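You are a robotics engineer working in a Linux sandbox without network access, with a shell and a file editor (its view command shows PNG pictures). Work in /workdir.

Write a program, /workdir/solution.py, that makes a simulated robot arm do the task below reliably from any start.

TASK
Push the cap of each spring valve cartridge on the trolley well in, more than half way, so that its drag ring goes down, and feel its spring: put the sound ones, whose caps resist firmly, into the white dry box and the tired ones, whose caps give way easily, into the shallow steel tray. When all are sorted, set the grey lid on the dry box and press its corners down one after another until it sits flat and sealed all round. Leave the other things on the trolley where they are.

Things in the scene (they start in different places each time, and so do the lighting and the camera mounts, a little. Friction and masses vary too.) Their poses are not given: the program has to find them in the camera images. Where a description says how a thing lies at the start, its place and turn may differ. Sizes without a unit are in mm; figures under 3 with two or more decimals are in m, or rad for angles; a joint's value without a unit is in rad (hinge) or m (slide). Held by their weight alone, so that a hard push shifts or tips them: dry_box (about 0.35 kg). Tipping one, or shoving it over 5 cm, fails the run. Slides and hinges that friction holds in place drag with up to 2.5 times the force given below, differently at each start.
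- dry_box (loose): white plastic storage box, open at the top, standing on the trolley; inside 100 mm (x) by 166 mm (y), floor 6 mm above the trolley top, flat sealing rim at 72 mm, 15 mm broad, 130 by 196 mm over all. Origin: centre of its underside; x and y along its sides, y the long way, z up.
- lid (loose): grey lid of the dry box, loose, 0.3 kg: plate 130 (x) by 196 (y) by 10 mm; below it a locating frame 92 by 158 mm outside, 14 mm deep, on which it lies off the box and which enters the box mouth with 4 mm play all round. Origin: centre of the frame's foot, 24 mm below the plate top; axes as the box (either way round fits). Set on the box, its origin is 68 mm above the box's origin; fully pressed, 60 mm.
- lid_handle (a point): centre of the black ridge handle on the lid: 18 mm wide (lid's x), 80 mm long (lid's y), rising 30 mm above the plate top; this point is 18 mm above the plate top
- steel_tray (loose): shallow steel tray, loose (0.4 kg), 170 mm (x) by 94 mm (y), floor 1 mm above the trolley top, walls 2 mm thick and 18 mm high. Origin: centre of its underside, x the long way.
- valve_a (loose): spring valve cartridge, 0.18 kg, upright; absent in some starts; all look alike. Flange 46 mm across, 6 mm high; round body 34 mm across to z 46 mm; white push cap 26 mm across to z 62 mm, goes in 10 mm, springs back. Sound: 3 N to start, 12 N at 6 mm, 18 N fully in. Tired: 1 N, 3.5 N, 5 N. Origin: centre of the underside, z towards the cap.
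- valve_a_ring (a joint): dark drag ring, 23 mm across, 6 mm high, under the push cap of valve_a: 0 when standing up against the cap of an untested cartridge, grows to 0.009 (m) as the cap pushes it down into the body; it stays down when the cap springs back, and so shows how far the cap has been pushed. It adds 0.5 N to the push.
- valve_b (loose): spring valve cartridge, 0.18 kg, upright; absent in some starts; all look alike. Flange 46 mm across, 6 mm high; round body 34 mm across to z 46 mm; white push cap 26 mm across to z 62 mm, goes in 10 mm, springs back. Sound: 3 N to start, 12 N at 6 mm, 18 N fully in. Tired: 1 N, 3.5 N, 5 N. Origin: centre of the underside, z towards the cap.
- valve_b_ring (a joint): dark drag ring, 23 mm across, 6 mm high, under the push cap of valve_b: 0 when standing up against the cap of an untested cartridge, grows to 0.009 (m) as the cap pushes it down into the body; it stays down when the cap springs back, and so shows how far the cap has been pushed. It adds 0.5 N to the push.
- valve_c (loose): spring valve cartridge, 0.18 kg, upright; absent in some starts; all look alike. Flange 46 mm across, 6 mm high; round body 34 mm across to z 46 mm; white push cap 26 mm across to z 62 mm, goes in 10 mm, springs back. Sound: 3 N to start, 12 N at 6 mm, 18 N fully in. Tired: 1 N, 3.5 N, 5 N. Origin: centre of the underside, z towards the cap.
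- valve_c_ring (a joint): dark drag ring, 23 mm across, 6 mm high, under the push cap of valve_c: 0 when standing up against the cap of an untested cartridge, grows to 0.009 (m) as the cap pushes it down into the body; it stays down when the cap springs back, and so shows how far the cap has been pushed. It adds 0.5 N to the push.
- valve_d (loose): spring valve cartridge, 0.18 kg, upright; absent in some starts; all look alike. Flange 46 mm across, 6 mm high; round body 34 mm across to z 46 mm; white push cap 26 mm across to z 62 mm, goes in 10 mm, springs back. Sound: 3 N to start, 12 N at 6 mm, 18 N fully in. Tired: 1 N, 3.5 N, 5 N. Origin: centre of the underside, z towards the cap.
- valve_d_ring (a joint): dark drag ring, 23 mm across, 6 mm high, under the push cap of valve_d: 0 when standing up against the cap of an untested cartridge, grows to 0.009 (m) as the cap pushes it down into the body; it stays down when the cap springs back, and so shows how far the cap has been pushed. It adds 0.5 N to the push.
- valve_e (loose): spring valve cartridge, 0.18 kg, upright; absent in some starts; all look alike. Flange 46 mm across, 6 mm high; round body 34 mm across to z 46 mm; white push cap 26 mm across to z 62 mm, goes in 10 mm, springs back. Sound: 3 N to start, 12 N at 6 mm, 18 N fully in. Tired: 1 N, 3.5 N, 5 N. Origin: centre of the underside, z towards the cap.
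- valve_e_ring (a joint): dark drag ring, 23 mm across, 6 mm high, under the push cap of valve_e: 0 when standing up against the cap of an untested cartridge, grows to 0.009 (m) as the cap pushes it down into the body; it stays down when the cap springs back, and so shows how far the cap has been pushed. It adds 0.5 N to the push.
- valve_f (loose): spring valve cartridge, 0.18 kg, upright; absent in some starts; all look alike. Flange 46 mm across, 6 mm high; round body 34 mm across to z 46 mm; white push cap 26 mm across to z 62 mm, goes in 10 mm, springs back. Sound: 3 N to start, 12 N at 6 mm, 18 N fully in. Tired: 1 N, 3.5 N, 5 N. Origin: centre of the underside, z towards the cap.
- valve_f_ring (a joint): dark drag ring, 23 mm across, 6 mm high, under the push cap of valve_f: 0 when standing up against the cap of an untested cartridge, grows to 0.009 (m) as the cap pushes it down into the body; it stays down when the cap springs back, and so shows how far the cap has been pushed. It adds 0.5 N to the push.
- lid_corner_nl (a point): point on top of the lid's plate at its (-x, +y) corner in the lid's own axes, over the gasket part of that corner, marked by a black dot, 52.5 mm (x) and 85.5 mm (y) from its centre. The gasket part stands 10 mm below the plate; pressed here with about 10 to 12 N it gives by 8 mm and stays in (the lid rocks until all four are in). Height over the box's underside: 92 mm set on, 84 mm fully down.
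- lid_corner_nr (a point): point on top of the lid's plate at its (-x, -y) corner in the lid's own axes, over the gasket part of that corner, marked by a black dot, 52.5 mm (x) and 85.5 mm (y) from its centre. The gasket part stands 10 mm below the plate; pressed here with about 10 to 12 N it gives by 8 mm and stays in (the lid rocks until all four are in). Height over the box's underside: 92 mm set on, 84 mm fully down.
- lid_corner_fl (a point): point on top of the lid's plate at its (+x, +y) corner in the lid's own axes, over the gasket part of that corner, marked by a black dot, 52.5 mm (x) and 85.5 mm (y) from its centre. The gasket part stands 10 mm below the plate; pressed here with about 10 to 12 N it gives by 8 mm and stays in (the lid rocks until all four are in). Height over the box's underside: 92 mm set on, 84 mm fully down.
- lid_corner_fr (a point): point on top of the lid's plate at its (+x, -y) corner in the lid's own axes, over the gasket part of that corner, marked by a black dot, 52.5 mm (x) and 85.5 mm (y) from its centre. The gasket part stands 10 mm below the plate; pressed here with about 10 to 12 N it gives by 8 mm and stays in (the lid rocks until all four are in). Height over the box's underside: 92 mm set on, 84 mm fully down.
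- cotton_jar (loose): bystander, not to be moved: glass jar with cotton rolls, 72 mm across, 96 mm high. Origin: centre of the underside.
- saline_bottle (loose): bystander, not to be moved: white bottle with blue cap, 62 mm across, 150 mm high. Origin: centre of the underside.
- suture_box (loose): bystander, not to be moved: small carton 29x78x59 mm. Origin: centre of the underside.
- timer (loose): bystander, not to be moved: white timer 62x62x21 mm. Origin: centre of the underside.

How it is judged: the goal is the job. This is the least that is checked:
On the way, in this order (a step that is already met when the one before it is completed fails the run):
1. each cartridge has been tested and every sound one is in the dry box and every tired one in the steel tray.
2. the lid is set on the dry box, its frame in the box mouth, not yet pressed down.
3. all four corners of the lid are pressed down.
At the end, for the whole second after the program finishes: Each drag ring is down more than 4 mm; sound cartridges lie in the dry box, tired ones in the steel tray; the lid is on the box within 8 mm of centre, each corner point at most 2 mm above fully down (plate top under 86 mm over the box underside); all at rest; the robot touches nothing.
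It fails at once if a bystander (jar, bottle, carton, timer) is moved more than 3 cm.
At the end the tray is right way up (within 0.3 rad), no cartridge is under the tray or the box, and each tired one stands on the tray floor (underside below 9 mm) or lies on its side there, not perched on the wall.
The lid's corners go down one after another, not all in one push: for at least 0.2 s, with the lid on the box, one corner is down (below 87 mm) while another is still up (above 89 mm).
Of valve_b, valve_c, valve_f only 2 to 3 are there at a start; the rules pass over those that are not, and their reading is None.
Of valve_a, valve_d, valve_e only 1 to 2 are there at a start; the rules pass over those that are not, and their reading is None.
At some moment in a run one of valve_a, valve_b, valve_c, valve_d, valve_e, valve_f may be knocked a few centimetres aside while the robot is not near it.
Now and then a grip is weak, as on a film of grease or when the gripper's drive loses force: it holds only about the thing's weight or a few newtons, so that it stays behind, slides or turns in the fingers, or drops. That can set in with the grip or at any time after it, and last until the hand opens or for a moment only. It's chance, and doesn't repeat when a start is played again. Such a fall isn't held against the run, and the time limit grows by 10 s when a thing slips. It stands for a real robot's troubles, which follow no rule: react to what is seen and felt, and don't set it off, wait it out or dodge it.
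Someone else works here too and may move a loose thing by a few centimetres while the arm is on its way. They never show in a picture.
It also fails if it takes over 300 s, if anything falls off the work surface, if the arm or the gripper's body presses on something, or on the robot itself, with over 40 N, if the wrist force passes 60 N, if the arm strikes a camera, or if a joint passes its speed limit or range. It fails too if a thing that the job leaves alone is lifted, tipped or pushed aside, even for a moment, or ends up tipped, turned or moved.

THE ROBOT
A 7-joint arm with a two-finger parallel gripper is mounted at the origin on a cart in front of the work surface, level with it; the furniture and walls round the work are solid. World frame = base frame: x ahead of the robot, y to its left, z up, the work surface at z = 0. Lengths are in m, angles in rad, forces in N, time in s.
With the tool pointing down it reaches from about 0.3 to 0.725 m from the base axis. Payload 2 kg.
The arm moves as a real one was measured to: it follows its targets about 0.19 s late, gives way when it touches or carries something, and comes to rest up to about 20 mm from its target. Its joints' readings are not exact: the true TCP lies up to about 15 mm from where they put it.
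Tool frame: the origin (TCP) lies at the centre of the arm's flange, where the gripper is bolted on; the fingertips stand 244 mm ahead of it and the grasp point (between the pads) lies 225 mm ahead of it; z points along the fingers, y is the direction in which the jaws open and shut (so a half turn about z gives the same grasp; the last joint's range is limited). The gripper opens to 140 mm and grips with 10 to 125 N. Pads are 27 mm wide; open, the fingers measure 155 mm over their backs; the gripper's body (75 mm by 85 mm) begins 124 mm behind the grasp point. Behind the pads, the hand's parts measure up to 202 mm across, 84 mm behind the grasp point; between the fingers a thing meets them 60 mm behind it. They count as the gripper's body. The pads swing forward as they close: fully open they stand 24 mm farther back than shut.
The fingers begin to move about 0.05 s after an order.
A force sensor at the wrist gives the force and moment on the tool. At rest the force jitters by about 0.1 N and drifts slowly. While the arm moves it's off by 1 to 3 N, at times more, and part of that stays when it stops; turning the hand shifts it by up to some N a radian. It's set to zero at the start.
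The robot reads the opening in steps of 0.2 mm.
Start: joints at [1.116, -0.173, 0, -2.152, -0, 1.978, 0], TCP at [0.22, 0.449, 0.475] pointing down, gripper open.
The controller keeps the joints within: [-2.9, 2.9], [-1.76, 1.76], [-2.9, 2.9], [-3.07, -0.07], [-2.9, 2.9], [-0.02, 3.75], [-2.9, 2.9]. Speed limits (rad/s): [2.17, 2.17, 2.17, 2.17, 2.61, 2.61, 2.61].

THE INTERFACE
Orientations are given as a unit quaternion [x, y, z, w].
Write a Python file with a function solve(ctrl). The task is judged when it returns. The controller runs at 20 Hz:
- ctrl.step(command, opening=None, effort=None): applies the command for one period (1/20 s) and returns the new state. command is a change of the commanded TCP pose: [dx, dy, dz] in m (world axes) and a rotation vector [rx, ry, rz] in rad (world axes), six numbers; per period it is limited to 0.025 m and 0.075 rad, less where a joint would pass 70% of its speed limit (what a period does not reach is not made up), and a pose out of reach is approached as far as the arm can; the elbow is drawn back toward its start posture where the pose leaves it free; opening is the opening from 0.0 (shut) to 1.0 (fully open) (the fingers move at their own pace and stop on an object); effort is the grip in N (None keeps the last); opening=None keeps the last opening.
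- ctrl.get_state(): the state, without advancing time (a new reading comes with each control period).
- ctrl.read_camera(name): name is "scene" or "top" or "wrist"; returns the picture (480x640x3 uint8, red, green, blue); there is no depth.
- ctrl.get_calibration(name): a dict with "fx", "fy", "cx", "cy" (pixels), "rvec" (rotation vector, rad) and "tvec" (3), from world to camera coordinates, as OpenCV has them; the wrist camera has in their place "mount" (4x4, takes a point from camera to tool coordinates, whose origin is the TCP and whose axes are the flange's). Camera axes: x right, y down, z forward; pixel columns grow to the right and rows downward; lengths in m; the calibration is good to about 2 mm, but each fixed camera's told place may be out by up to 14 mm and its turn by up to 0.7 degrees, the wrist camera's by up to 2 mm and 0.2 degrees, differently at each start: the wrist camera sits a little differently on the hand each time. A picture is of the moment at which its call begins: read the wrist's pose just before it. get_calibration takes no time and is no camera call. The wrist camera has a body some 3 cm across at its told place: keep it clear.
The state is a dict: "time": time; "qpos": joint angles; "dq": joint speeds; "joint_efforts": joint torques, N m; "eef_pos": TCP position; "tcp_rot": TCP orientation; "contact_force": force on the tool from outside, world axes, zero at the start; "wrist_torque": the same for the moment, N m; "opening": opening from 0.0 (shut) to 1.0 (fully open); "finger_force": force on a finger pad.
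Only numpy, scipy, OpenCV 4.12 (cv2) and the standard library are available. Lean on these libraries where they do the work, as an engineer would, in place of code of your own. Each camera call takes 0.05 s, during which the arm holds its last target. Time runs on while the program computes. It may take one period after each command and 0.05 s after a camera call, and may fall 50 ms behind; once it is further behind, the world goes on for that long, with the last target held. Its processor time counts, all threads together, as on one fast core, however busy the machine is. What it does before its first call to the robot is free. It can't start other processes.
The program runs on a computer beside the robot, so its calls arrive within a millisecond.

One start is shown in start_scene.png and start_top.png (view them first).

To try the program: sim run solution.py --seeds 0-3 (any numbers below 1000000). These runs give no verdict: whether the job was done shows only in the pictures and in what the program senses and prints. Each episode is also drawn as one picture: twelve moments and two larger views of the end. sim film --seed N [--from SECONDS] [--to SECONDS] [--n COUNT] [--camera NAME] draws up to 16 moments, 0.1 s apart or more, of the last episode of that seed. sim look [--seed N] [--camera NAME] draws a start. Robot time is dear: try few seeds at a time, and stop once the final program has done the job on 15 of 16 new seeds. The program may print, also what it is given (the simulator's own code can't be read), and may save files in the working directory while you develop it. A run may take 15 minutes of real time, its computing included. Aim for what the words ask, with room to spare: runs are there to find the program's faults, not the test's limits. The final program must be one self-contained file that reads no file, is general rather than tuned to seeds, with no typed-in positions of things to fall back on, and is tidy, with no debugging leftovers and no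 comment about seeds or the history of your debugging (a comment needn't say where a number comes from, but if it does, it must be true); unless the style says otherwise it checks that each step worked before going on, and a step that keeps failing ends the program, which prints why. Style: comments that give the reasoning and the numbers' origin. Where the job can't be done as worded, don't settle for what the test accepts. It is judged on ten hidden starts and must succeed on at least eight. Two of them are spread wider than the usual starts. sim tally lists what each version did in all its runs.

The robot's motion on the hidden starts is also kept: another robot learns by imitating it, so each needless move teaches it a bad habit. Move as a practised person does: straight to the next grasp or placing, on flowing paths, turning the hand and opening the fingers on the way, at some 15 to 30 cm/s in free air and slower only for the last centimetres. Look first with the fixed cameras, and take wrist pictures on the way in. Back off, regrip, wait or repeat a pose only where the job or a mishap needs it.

```bash
cd /workdir; ls -la; sim --help; nproc; python3 -c "import cv2,scipy,numpy;print(cv2.__version__,scipy.__version__,numpy.__version__)"
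```

View /workdir/start_scene.png

View /workdir/start_top.png

```text
total 876
drwxr-xr-x  3 agent agent   4096 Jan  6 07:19 .
drwxr-xr-x 23 root  root    4096 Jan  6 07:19 ..
drwxr-xr-x  2 agent agent   4096 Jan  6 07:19 pics
-rw-r--r--  1 agent agent 348498 Jan  1  1970 start_scene.png
-rw-r--r--  1 agent agent 529815 Jan  1  1970 start_top.png
usage: sim [-h] {run,look,film,tally} ...

positional arguments:
  {run,look,film,tally}

options:
  -h, --help            show this help message and exit
4
4.12.0 1.16.1 2.3.5
```

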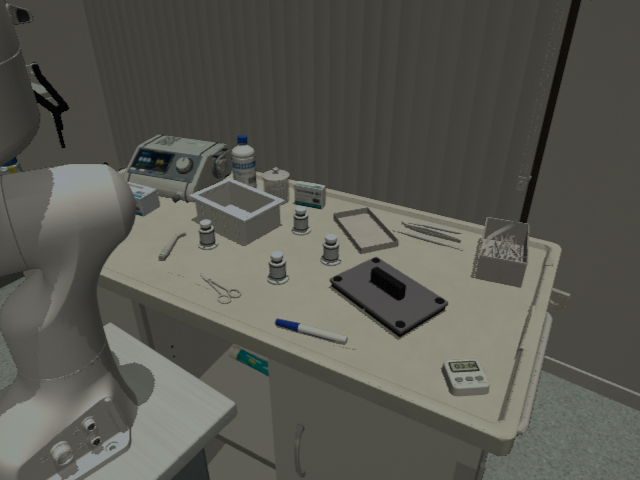

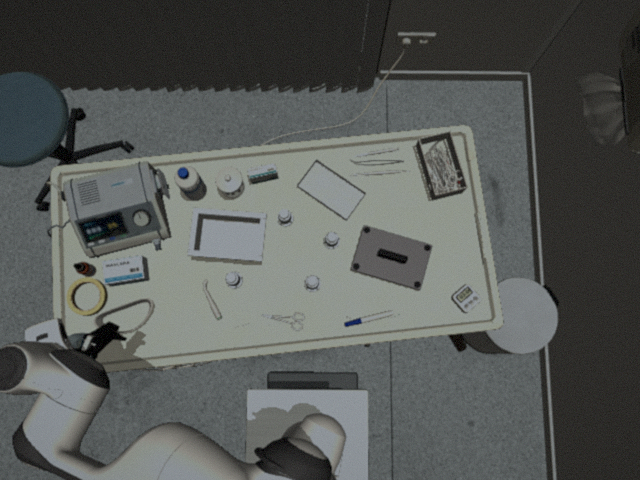

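```bash
cd /workdir; for c in run look film tally; do sim $c --help; done; ls pics; sim look --seed 1 --camera top; sim look --seed 1 --camera wrist; ls pics
```

```text
usage: sim run [-h] [--seeds SEEDS] [--film] program

positional arguments:
  program

options:
  -h, --help     show this help message and exit
  --seeds SEEDS
  --film
usage: sim look [-h] [--seed SEED] [--camera CAMERA]

options:
  -h, --help       show this help message and exit
  --seed SEED
  --camera CAMERA
usage: sim film [-h] [--seed SEED] [--from START] [--to STOP] [--n N]
                [--camera CAMERA]

options:
  -h, --help       show this help message and exit
  --seed SEED
  --from START
  --to STOP
  --n N
  --camera CAMERA
usage: sim tally [-h] [program]

positional arguments:
  program

options:
  -h, --help  show this help message and exit
picture: /workdir/pics/look_1.png
picture: /workdir/pics/look_2.png
look_1.png
look_2.png
```

View /workdir/pics/look_1.png

View /workdir/pics/look_2.png

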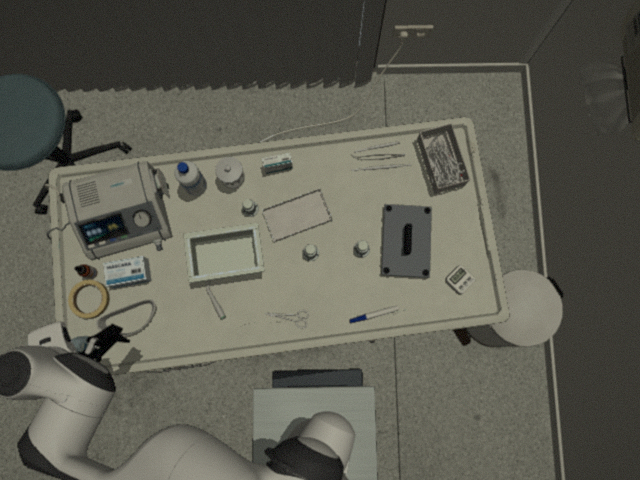

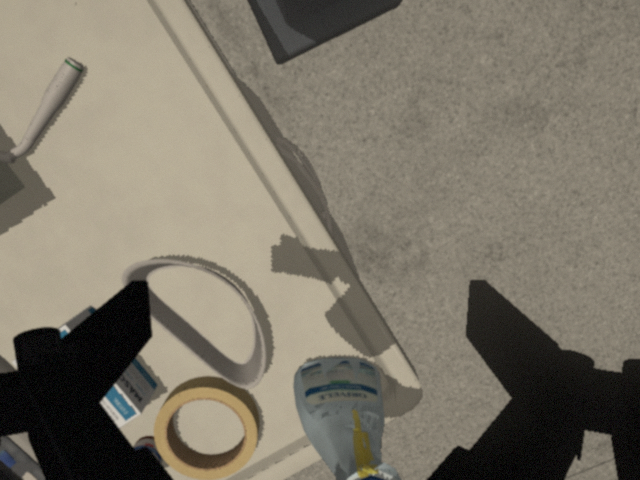

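```bash
cd /workdir; mkdir -p data; cat > cap.py <<'E'
import pickle, os, time, numpy as np
def solve(ctrl):
    d={'state':ctrl.get_state()}
    for n in ('top','scene','wrist'):
        d[n]=ctrl.read_camera(n); d['cal_'+n]=ctrl.get_calibration(n)
    d['top2']=ctrl.read_camera('top')
    print({k:v for k,v in d.items() if k.startswith('cal') or k=='state'})
    print(os.getcwd(), [a for a in dir(ctrl) if a[0]!='_'])
    pickle.dump(d,open('/workdir/data/cap_%d.pkl'%time.time_ns(),'wb'))
E
time sim run cap.py --seeds 0-1; ls data pics
```

```text
seed 0: ran (1.5 s)
  peaks (forces smoothed over 0.04 s; joint_speed as a share of its limit): {'wrist_N': 0.03, 'joint_speed': 0.0}
  printed:
    {'state': {'time': 0.0, 'qpos': array([ 1.11599224e+00, -1.70564435e-01,  1.46136708e-05, -2.15258223e+00,
           -3.29437694e-07,  1.97839727e+00,  1.43410655e-05]), 'dq': array([-3.62756188e-03, -1.33652814e-03, -3.08134370e-03, -1.86149971e-05,
            1.71817810e-03,  5.54952336e-03,  4.81712062e-04]), 'joint_efforts': array([-1.99586179e-02, -2.62537084e+01, -1.82056304e-01,  2.41953922e+01,
            6.47834815e-01,  2.63094933e+00, -2.74564979e-02]), 'eef_pos': array([0.21974289, 0.44939465, 0.4732603 ]), 'tcp_rot': array([ 0.8483164 ,  0.52948655, -0.00153493,  0.00095971]), 'contact_force': array([0., 0., 0.]), 'wrist_torque': array([-0.00152784, -0.00098826, -0.00229811]), 'finger_force': 0.0, 'opening': 0.9999428571428571}, 'cal_top': {'fx': 577.9565310971612, 'fy': 577.9565310971612, 'cx': 326.62977782446853, 'cy': 243.67069875145356, 'rvec': array([ 2.10781376, -2.1275497 ,  0.2120115 ]), 'tvec': array([-0.01296383,  0.55332751,  1.48038689])}, 'cal_scene': {'fx': 497.1895734014903, 'fy': 497.1895734014903, 'cx': 315.86869827893236, 'cy': 229.637770426826, 'rvec': array([ 1.90545527, -1.01918902,  0.53125918]), 'tvec': array([-0.33895362,  0.26949302,  0.75878151])}, 'cal_wrist': {'fx': 478.72219324984934, 'fy': 478.72219324984934, 'cx': 314.181619000574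, 'cy': 242.1131810659539, 'mount': array([[ 6.69509929e-04,  9.73668751e-01,  2.27966478e-01,
            -7.55283917e-02],
           [-9.99999626e-01,  5.27096437e-04,  6.85593562e-04,
            -1.47204332e-03],
           [ 5.47380709e-04, -2.27966851e-01,  9.73668740e-01,
             2.16160503e-02],
           [ 0.00000000e+00,  0.00000000e+00,  0.00000000e+00,
             1.00000000e+00]])}}
    /workdir ['Unreachable', 'get_calibration', 'get_state', 'read_camera', 'step']
seed 1: ran (1.5 s)
  peaks (forces smoothed over 0.04 s; joint_speed as a share of its limit): {'wrist_N': 0.03, 'joint_speed': 0.0}
  printed:
    {'state': {'time': 0.0, 'qpos': array([ 1.11600154e+00, -1.70555913e-01,  1.64516580e-06, -2.15259149e+00,
            2.29746075e-06,  1.97842187e+00, -4.03940357e-06]), 'dq': array([-3.10033540e-03,  2.43835178e-06,  3.79734974e-03,  3.10043101e-03,
            2.17075286e-03,  2.81280631e-03,  1.51464484e-03]), 'joint_efforts': array([-1.70455549e-02, -2.62320324e+01, -1.71635883e-01,  2.42211950e+01,
            6.67143480e-01,  2.63927442e+00, -2.77958850e-02]), 'eef_pos': array([0.21974552, 0.44939573, 0.47325382]), 'tcp_rot': array([ 0.84831274,  0.52949243, -0.00153327,  0.00095593]), 'contact_force': array([0., 0., 0.]), 'wrist_torque': array([ 0.0022678 , -0.00518863,  0.00153511]), 'finger_force': 0.0, 'opening': 0.9999428571428571}, 'cal_top': {'fx': 577.9565310971612, 'fy': 577.9565310971612, 'cx': 326.62977782446853, 'cy': 243.67069875145356, 'rvec': array([ 2.10720615, -2.14770697,  0.1879466 ]), 'tvec': array([-0.01271694,  0.51135785,  1.48251558])}, 'cal_scene': {'fx': 497.1895734014903, 'fy': 497.1895734014903, 'cx': 315.86869827893236, 'cy': 229.637770426826, 'rvec': array([ 1.91774332, -0.98816178,  0.55511805]), 'tvec': array([-0.34390333,  0.27415129,  0.7293105 ])}, 'cal_wrist': {'fx': 478.72219324984934, 'fy': 478.72219324984934, 'cx': 314.181619000574, 'cy': 242.1131810659539, 'mount': array([[ 6.69509929e-04,  9.73668751e-01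,  2.27966478e-01,
            -7.55287238e-02],
           [-9.99999626e-01,  5.27096437e-04,  6.85593562e-04,
            -1.46888002e-03],
           [ 5.47380709e-04, -2.27966851e-01,  9.73668740e-01,
             2.16164978e-02],
           [ 0.00000000e+00,  0.00000000e+00,  0.00000000e+00,
             1.00000000e+00]])}}
    /workdir ['Unreachable', 'get_calibration', 'get_state', 'read_camera', 'step']
2 run
data:
cap_1799220029911014257.pkl
cap_1799220033580554931.pkl

pics:
look_1.png
look_2.png

real	0m12.699s
user	0m0.045s
sys	0m0.008s
```

```bash
cd /workdir; sed -i '/print/d' cap.py; sim run cap.py --seeds 2-23 >/dev/null; i=0; for f in data/cap_*.pkl; do mv $f data/s$i.pkl; i=$((i+1)); done; ls data
cat > mont.py <<'E'
import pickle,cv2,numpy as np
from scipy.spatial.transform import Rotation as R
def ortho(img,c,z=0,res=0.002,x=(0.25,0.85),y=(-0.5,0.45)):
    X,Y=np.meshgrid(np.arange(x[1],x[0],-res),np.arange(y[1],y[0],-res),indexing='ij')
    P=np.stack([X,Y,X*0+z],-1)@R.from_rotvec(c['rvec']).as_matrix().T+c['tvec']
    return cv2.remap(img,(P[...,0]/P[...,2]*c['fx']+c['cx']).astype('f4'),(P[...,1]/P[...,2]*c['fy']+c['cy']).astype('f4'),cv2.INTER_CUBIC)
if __name__=='__main__':
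  for k in range(2):
    ims=[]
    for s in range(k*12,k*12+12):
        d=pickle.load(open(f'data/s{s}.pkl','rb'))
        o=ortho(d['top'],d['cal_top']).copy(); cv2.putText(o,str(s),(5,20),0,0.7,(255,0,0),2); ims.append(o)
        print(s,[(-R.from_rotvec(d[c]['rvec']).as_matrix().T@d[c]['tvec']).round(3) for c in('cal_top','cal_scene')])
    cv2.imwrite(f'pics/m{k}.png',np.vstack([np.hstack(ims[i:i+3]) for i in range(0,12,3)])[...,::-1])
E
python3 mont.py
```

View /workdir/pics/m0.png

View /workdir/pics/m1.png

```text
s0.pkl
s1.pkl
s10.pkl
s11.pkl
s12.pkl
s13.pkl
s14.pkl
s15.pkl
s16.pkl
s17.pkl
s18.pkl
s19.pkl
s2.pkl
s20.pkl
s21.pkl
s22.pkl
s23.pkl
s3.pkl
s4.pkl
s5.pkl
s6.pkl
s7.pkl
s8.pkl
s9.pkl
0 [array([ 0.241, -0.022,  1.55 ]), array([-0.193, -0.566,  0.606])]
1 [array([ 0.251, -0.015,  1.56 ]), array([-0.213, -0.587,  0.611])]
2 [array([ 0.248, -0.034,  1.581]), array([-0.208, -0.567,  0.617])]
3 [array([ 0.234, -0.034,  1.587]), array([-0.22 , -0.581,  0.612])]
4 [array([ 0.221, -0.027,  1.575]), array([-0.202, -0.554,  0.609])]
5 [array([ 0.244, -0.025,  1.543]), array([-0.202, -0.559,  0.635])]
6 [array([ 0.226, -0.043,  1.582]), array([-0.193, -0.552,  0.635])]
7 [array([ 0.22 , -0.024,  1.575]), array([-0.223, -0.563,  0.626])]
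8 [array([ 0.24 , -0.018,  1.548]), array([-0.229, -0.574,  0.603])]
9 [array([ 0.224, -0.027,  1.577]), array([-0.221, -0.55 ,  0.608])]
10 [array([ 0.235, -0.035,  1.582]), array([-0.226, -0.559,  0.608])]
11 [array([ 0.222, -0.033,  1.58 ]), array([-0.198, -0.565,  0.619])]
12 [array([ 0.218, -0.028,  1.551]), array([-0.227, -0.561,  0.626])]
13 [array([ 0.245, -0.038,  1.563]), array([-0.212, -0.563,  0.609])]
14 [array([ 0.22 , -0.024,  1.552]), array([-0.209, -0.565,  0.605])]
15 [array([ 0.229, -0.043,  1.553]), array([-0.234, -0.573,  0.599])]
16 [array([ 0.213, -0.032,  1.583]), array([-0.214, -0.586,  0.617])]
17 [array([ 0.237, -0.016,  1.547]), array([-0.201, -0.571,  0.613])]
18 [array([ 0.218, -0.039,  1.568]), array([-0.205, -0.571,  0.623])]
19 [array([ 0.252, -0.02 ,  1.582]), array([-0.225, -0.577,  0.608])]
20 [array([ 0.244, -0.037,  1.593]), array([-0.219, -0.576,  0.648])]
21 [array([ 0.23 , -0.031,  1.575]), array([-0.21 , -0.583,  0.622])]
22 [array([ 0.242, -0.038,  1.589]), array([-0.236, -0.555,  0.611])]
23 [array([ 0.227, -0.031,  1.579]), array([-0.221, -0.587,  0.612])]
```

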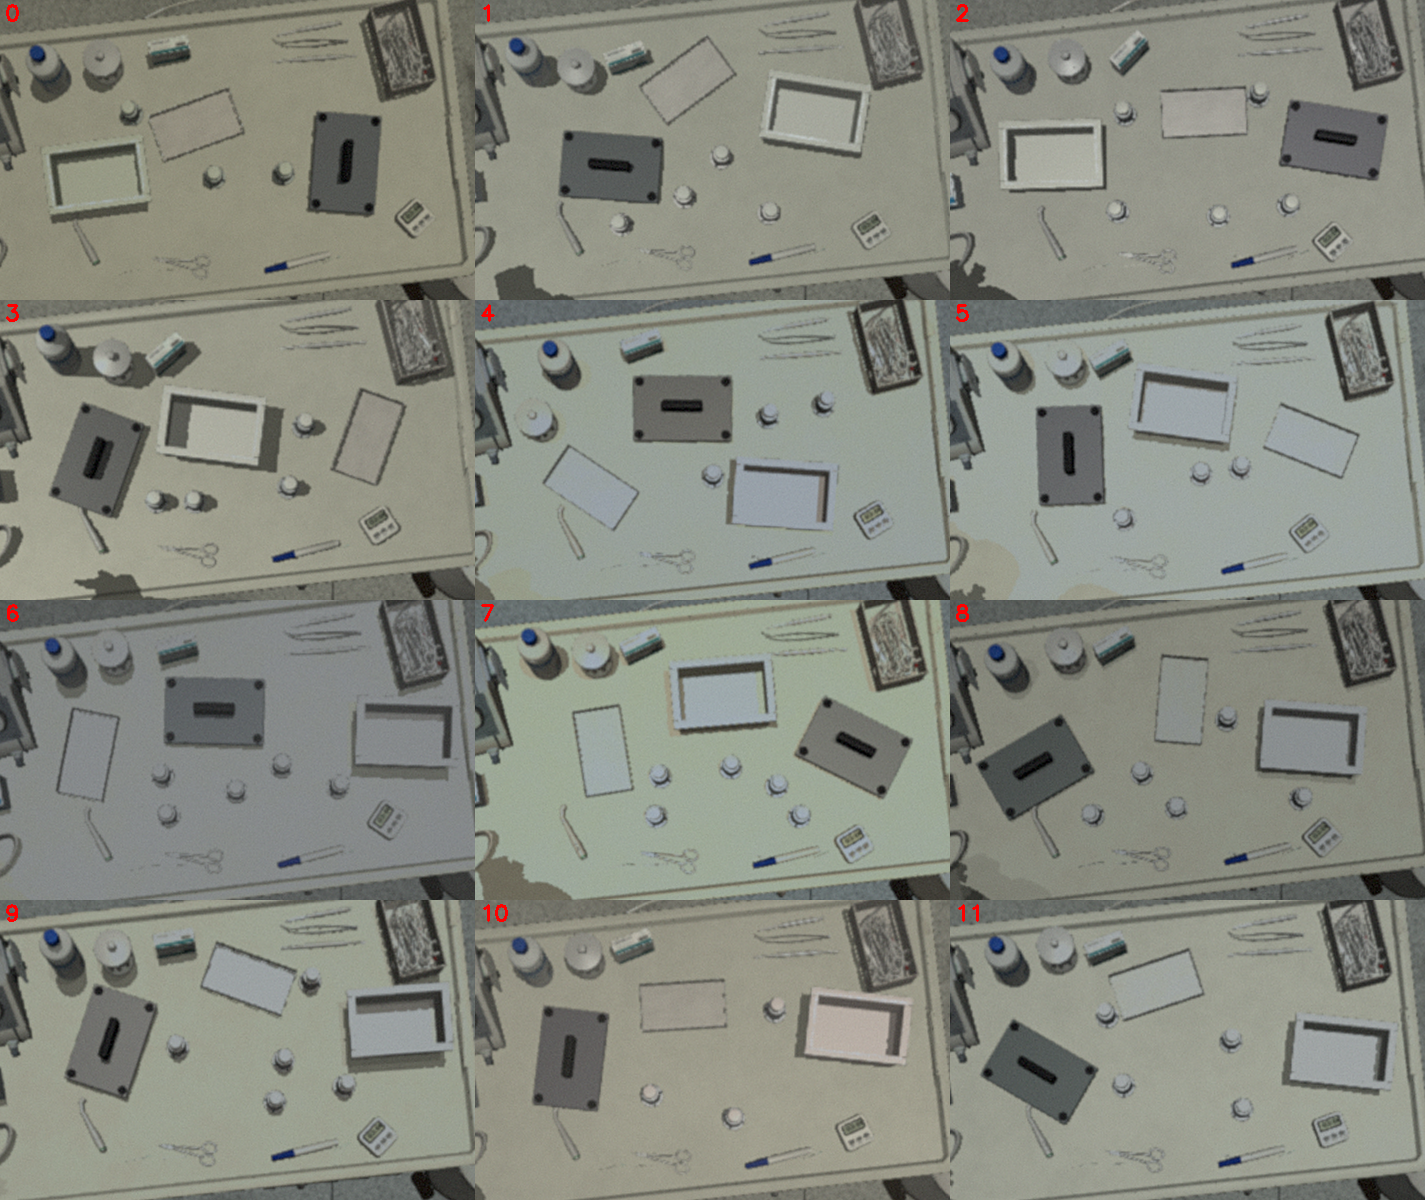

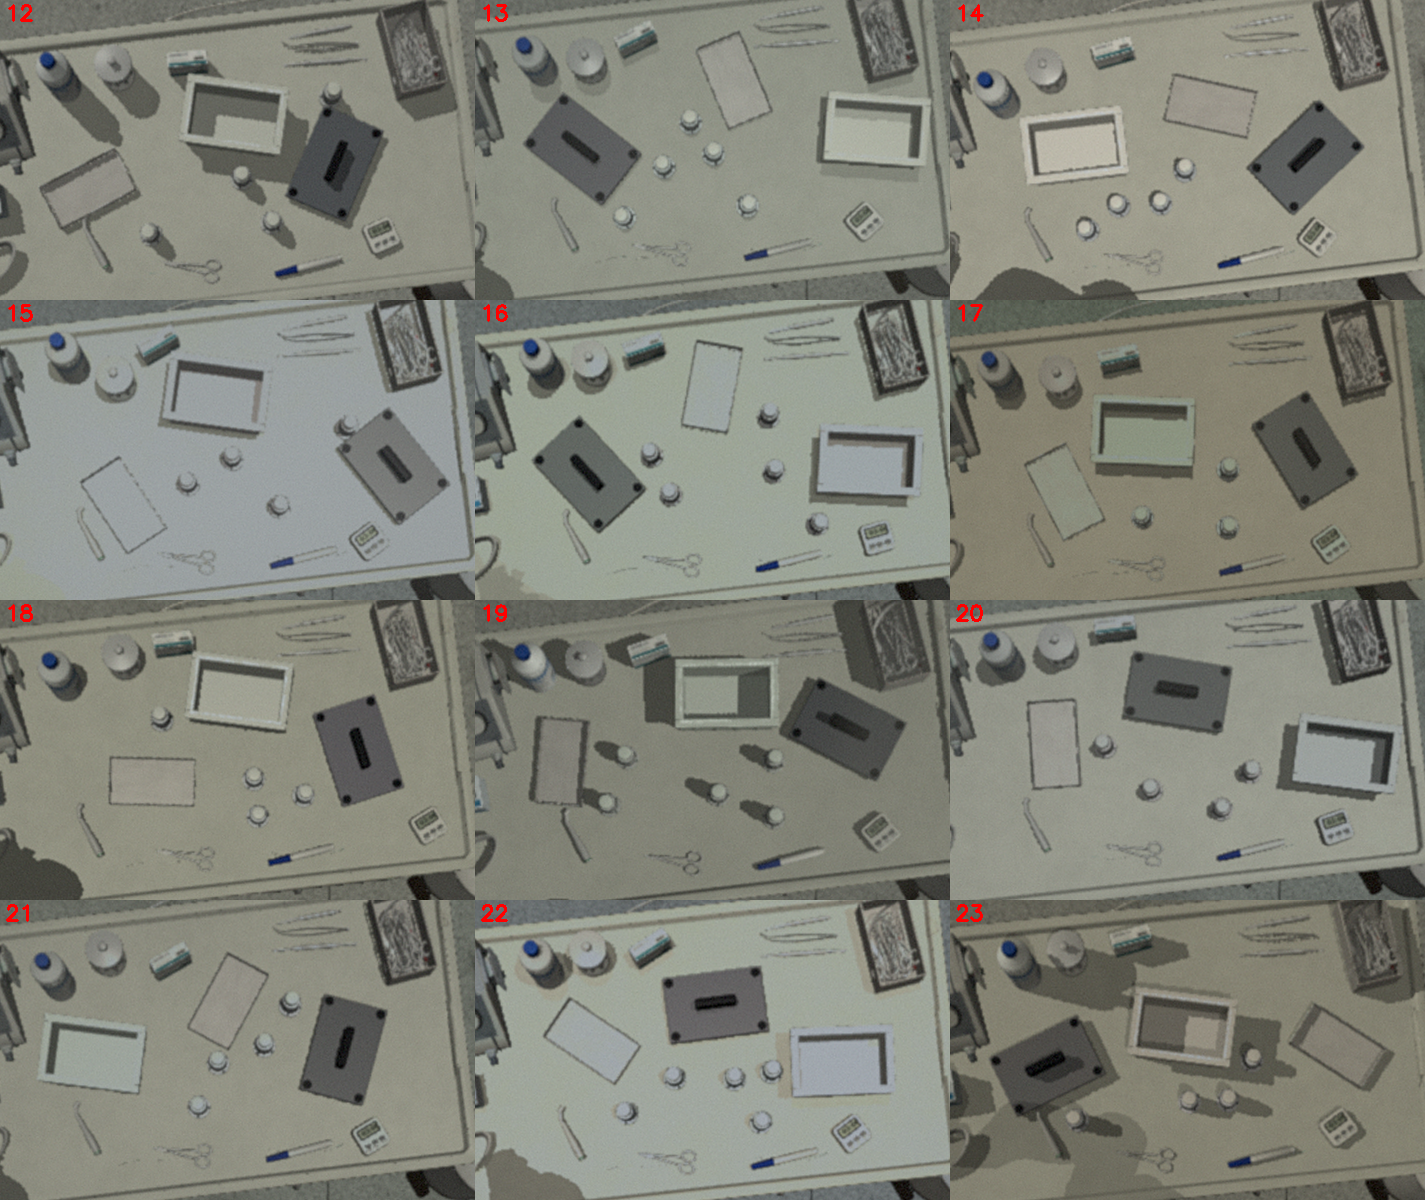

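```bash
cd /workdir; cat > z.py <<'E'
import pickle,cv2,numpy as np
rows=[]
for s in (6,23,15):
    d=pickle.load(open(f'data/s{s}.pkl','rb'))
    a=cv2.resize(d['top'][140:330,170:490],None,fx=3,fy=3,interpolation=cv2.INTER_CUBIC)
    b=cv2.resize(d['scene'][160:350,160:480],None,fx=3,fy=3,interpolation=cv2.INTER_CUBIC)
    rows.append(np.hstack([a,b]))
    print((d['top'].astype(float)-d['top2']).std())
cv2.imwrite('pics/z.png',np.clip(np.vstack(rows)[...,::-1]*1.3,0,255))
E
python3 z.py
```

View /workdir/pics/z.png

```text
4.286943523771306
4.081829061925117
4.032492551564811
[ WARN:0@0.376] global loadsave.cpp:1063 imwrite_ Unsupported depth image for selected encoder is fallbacked to CV_8U.
```

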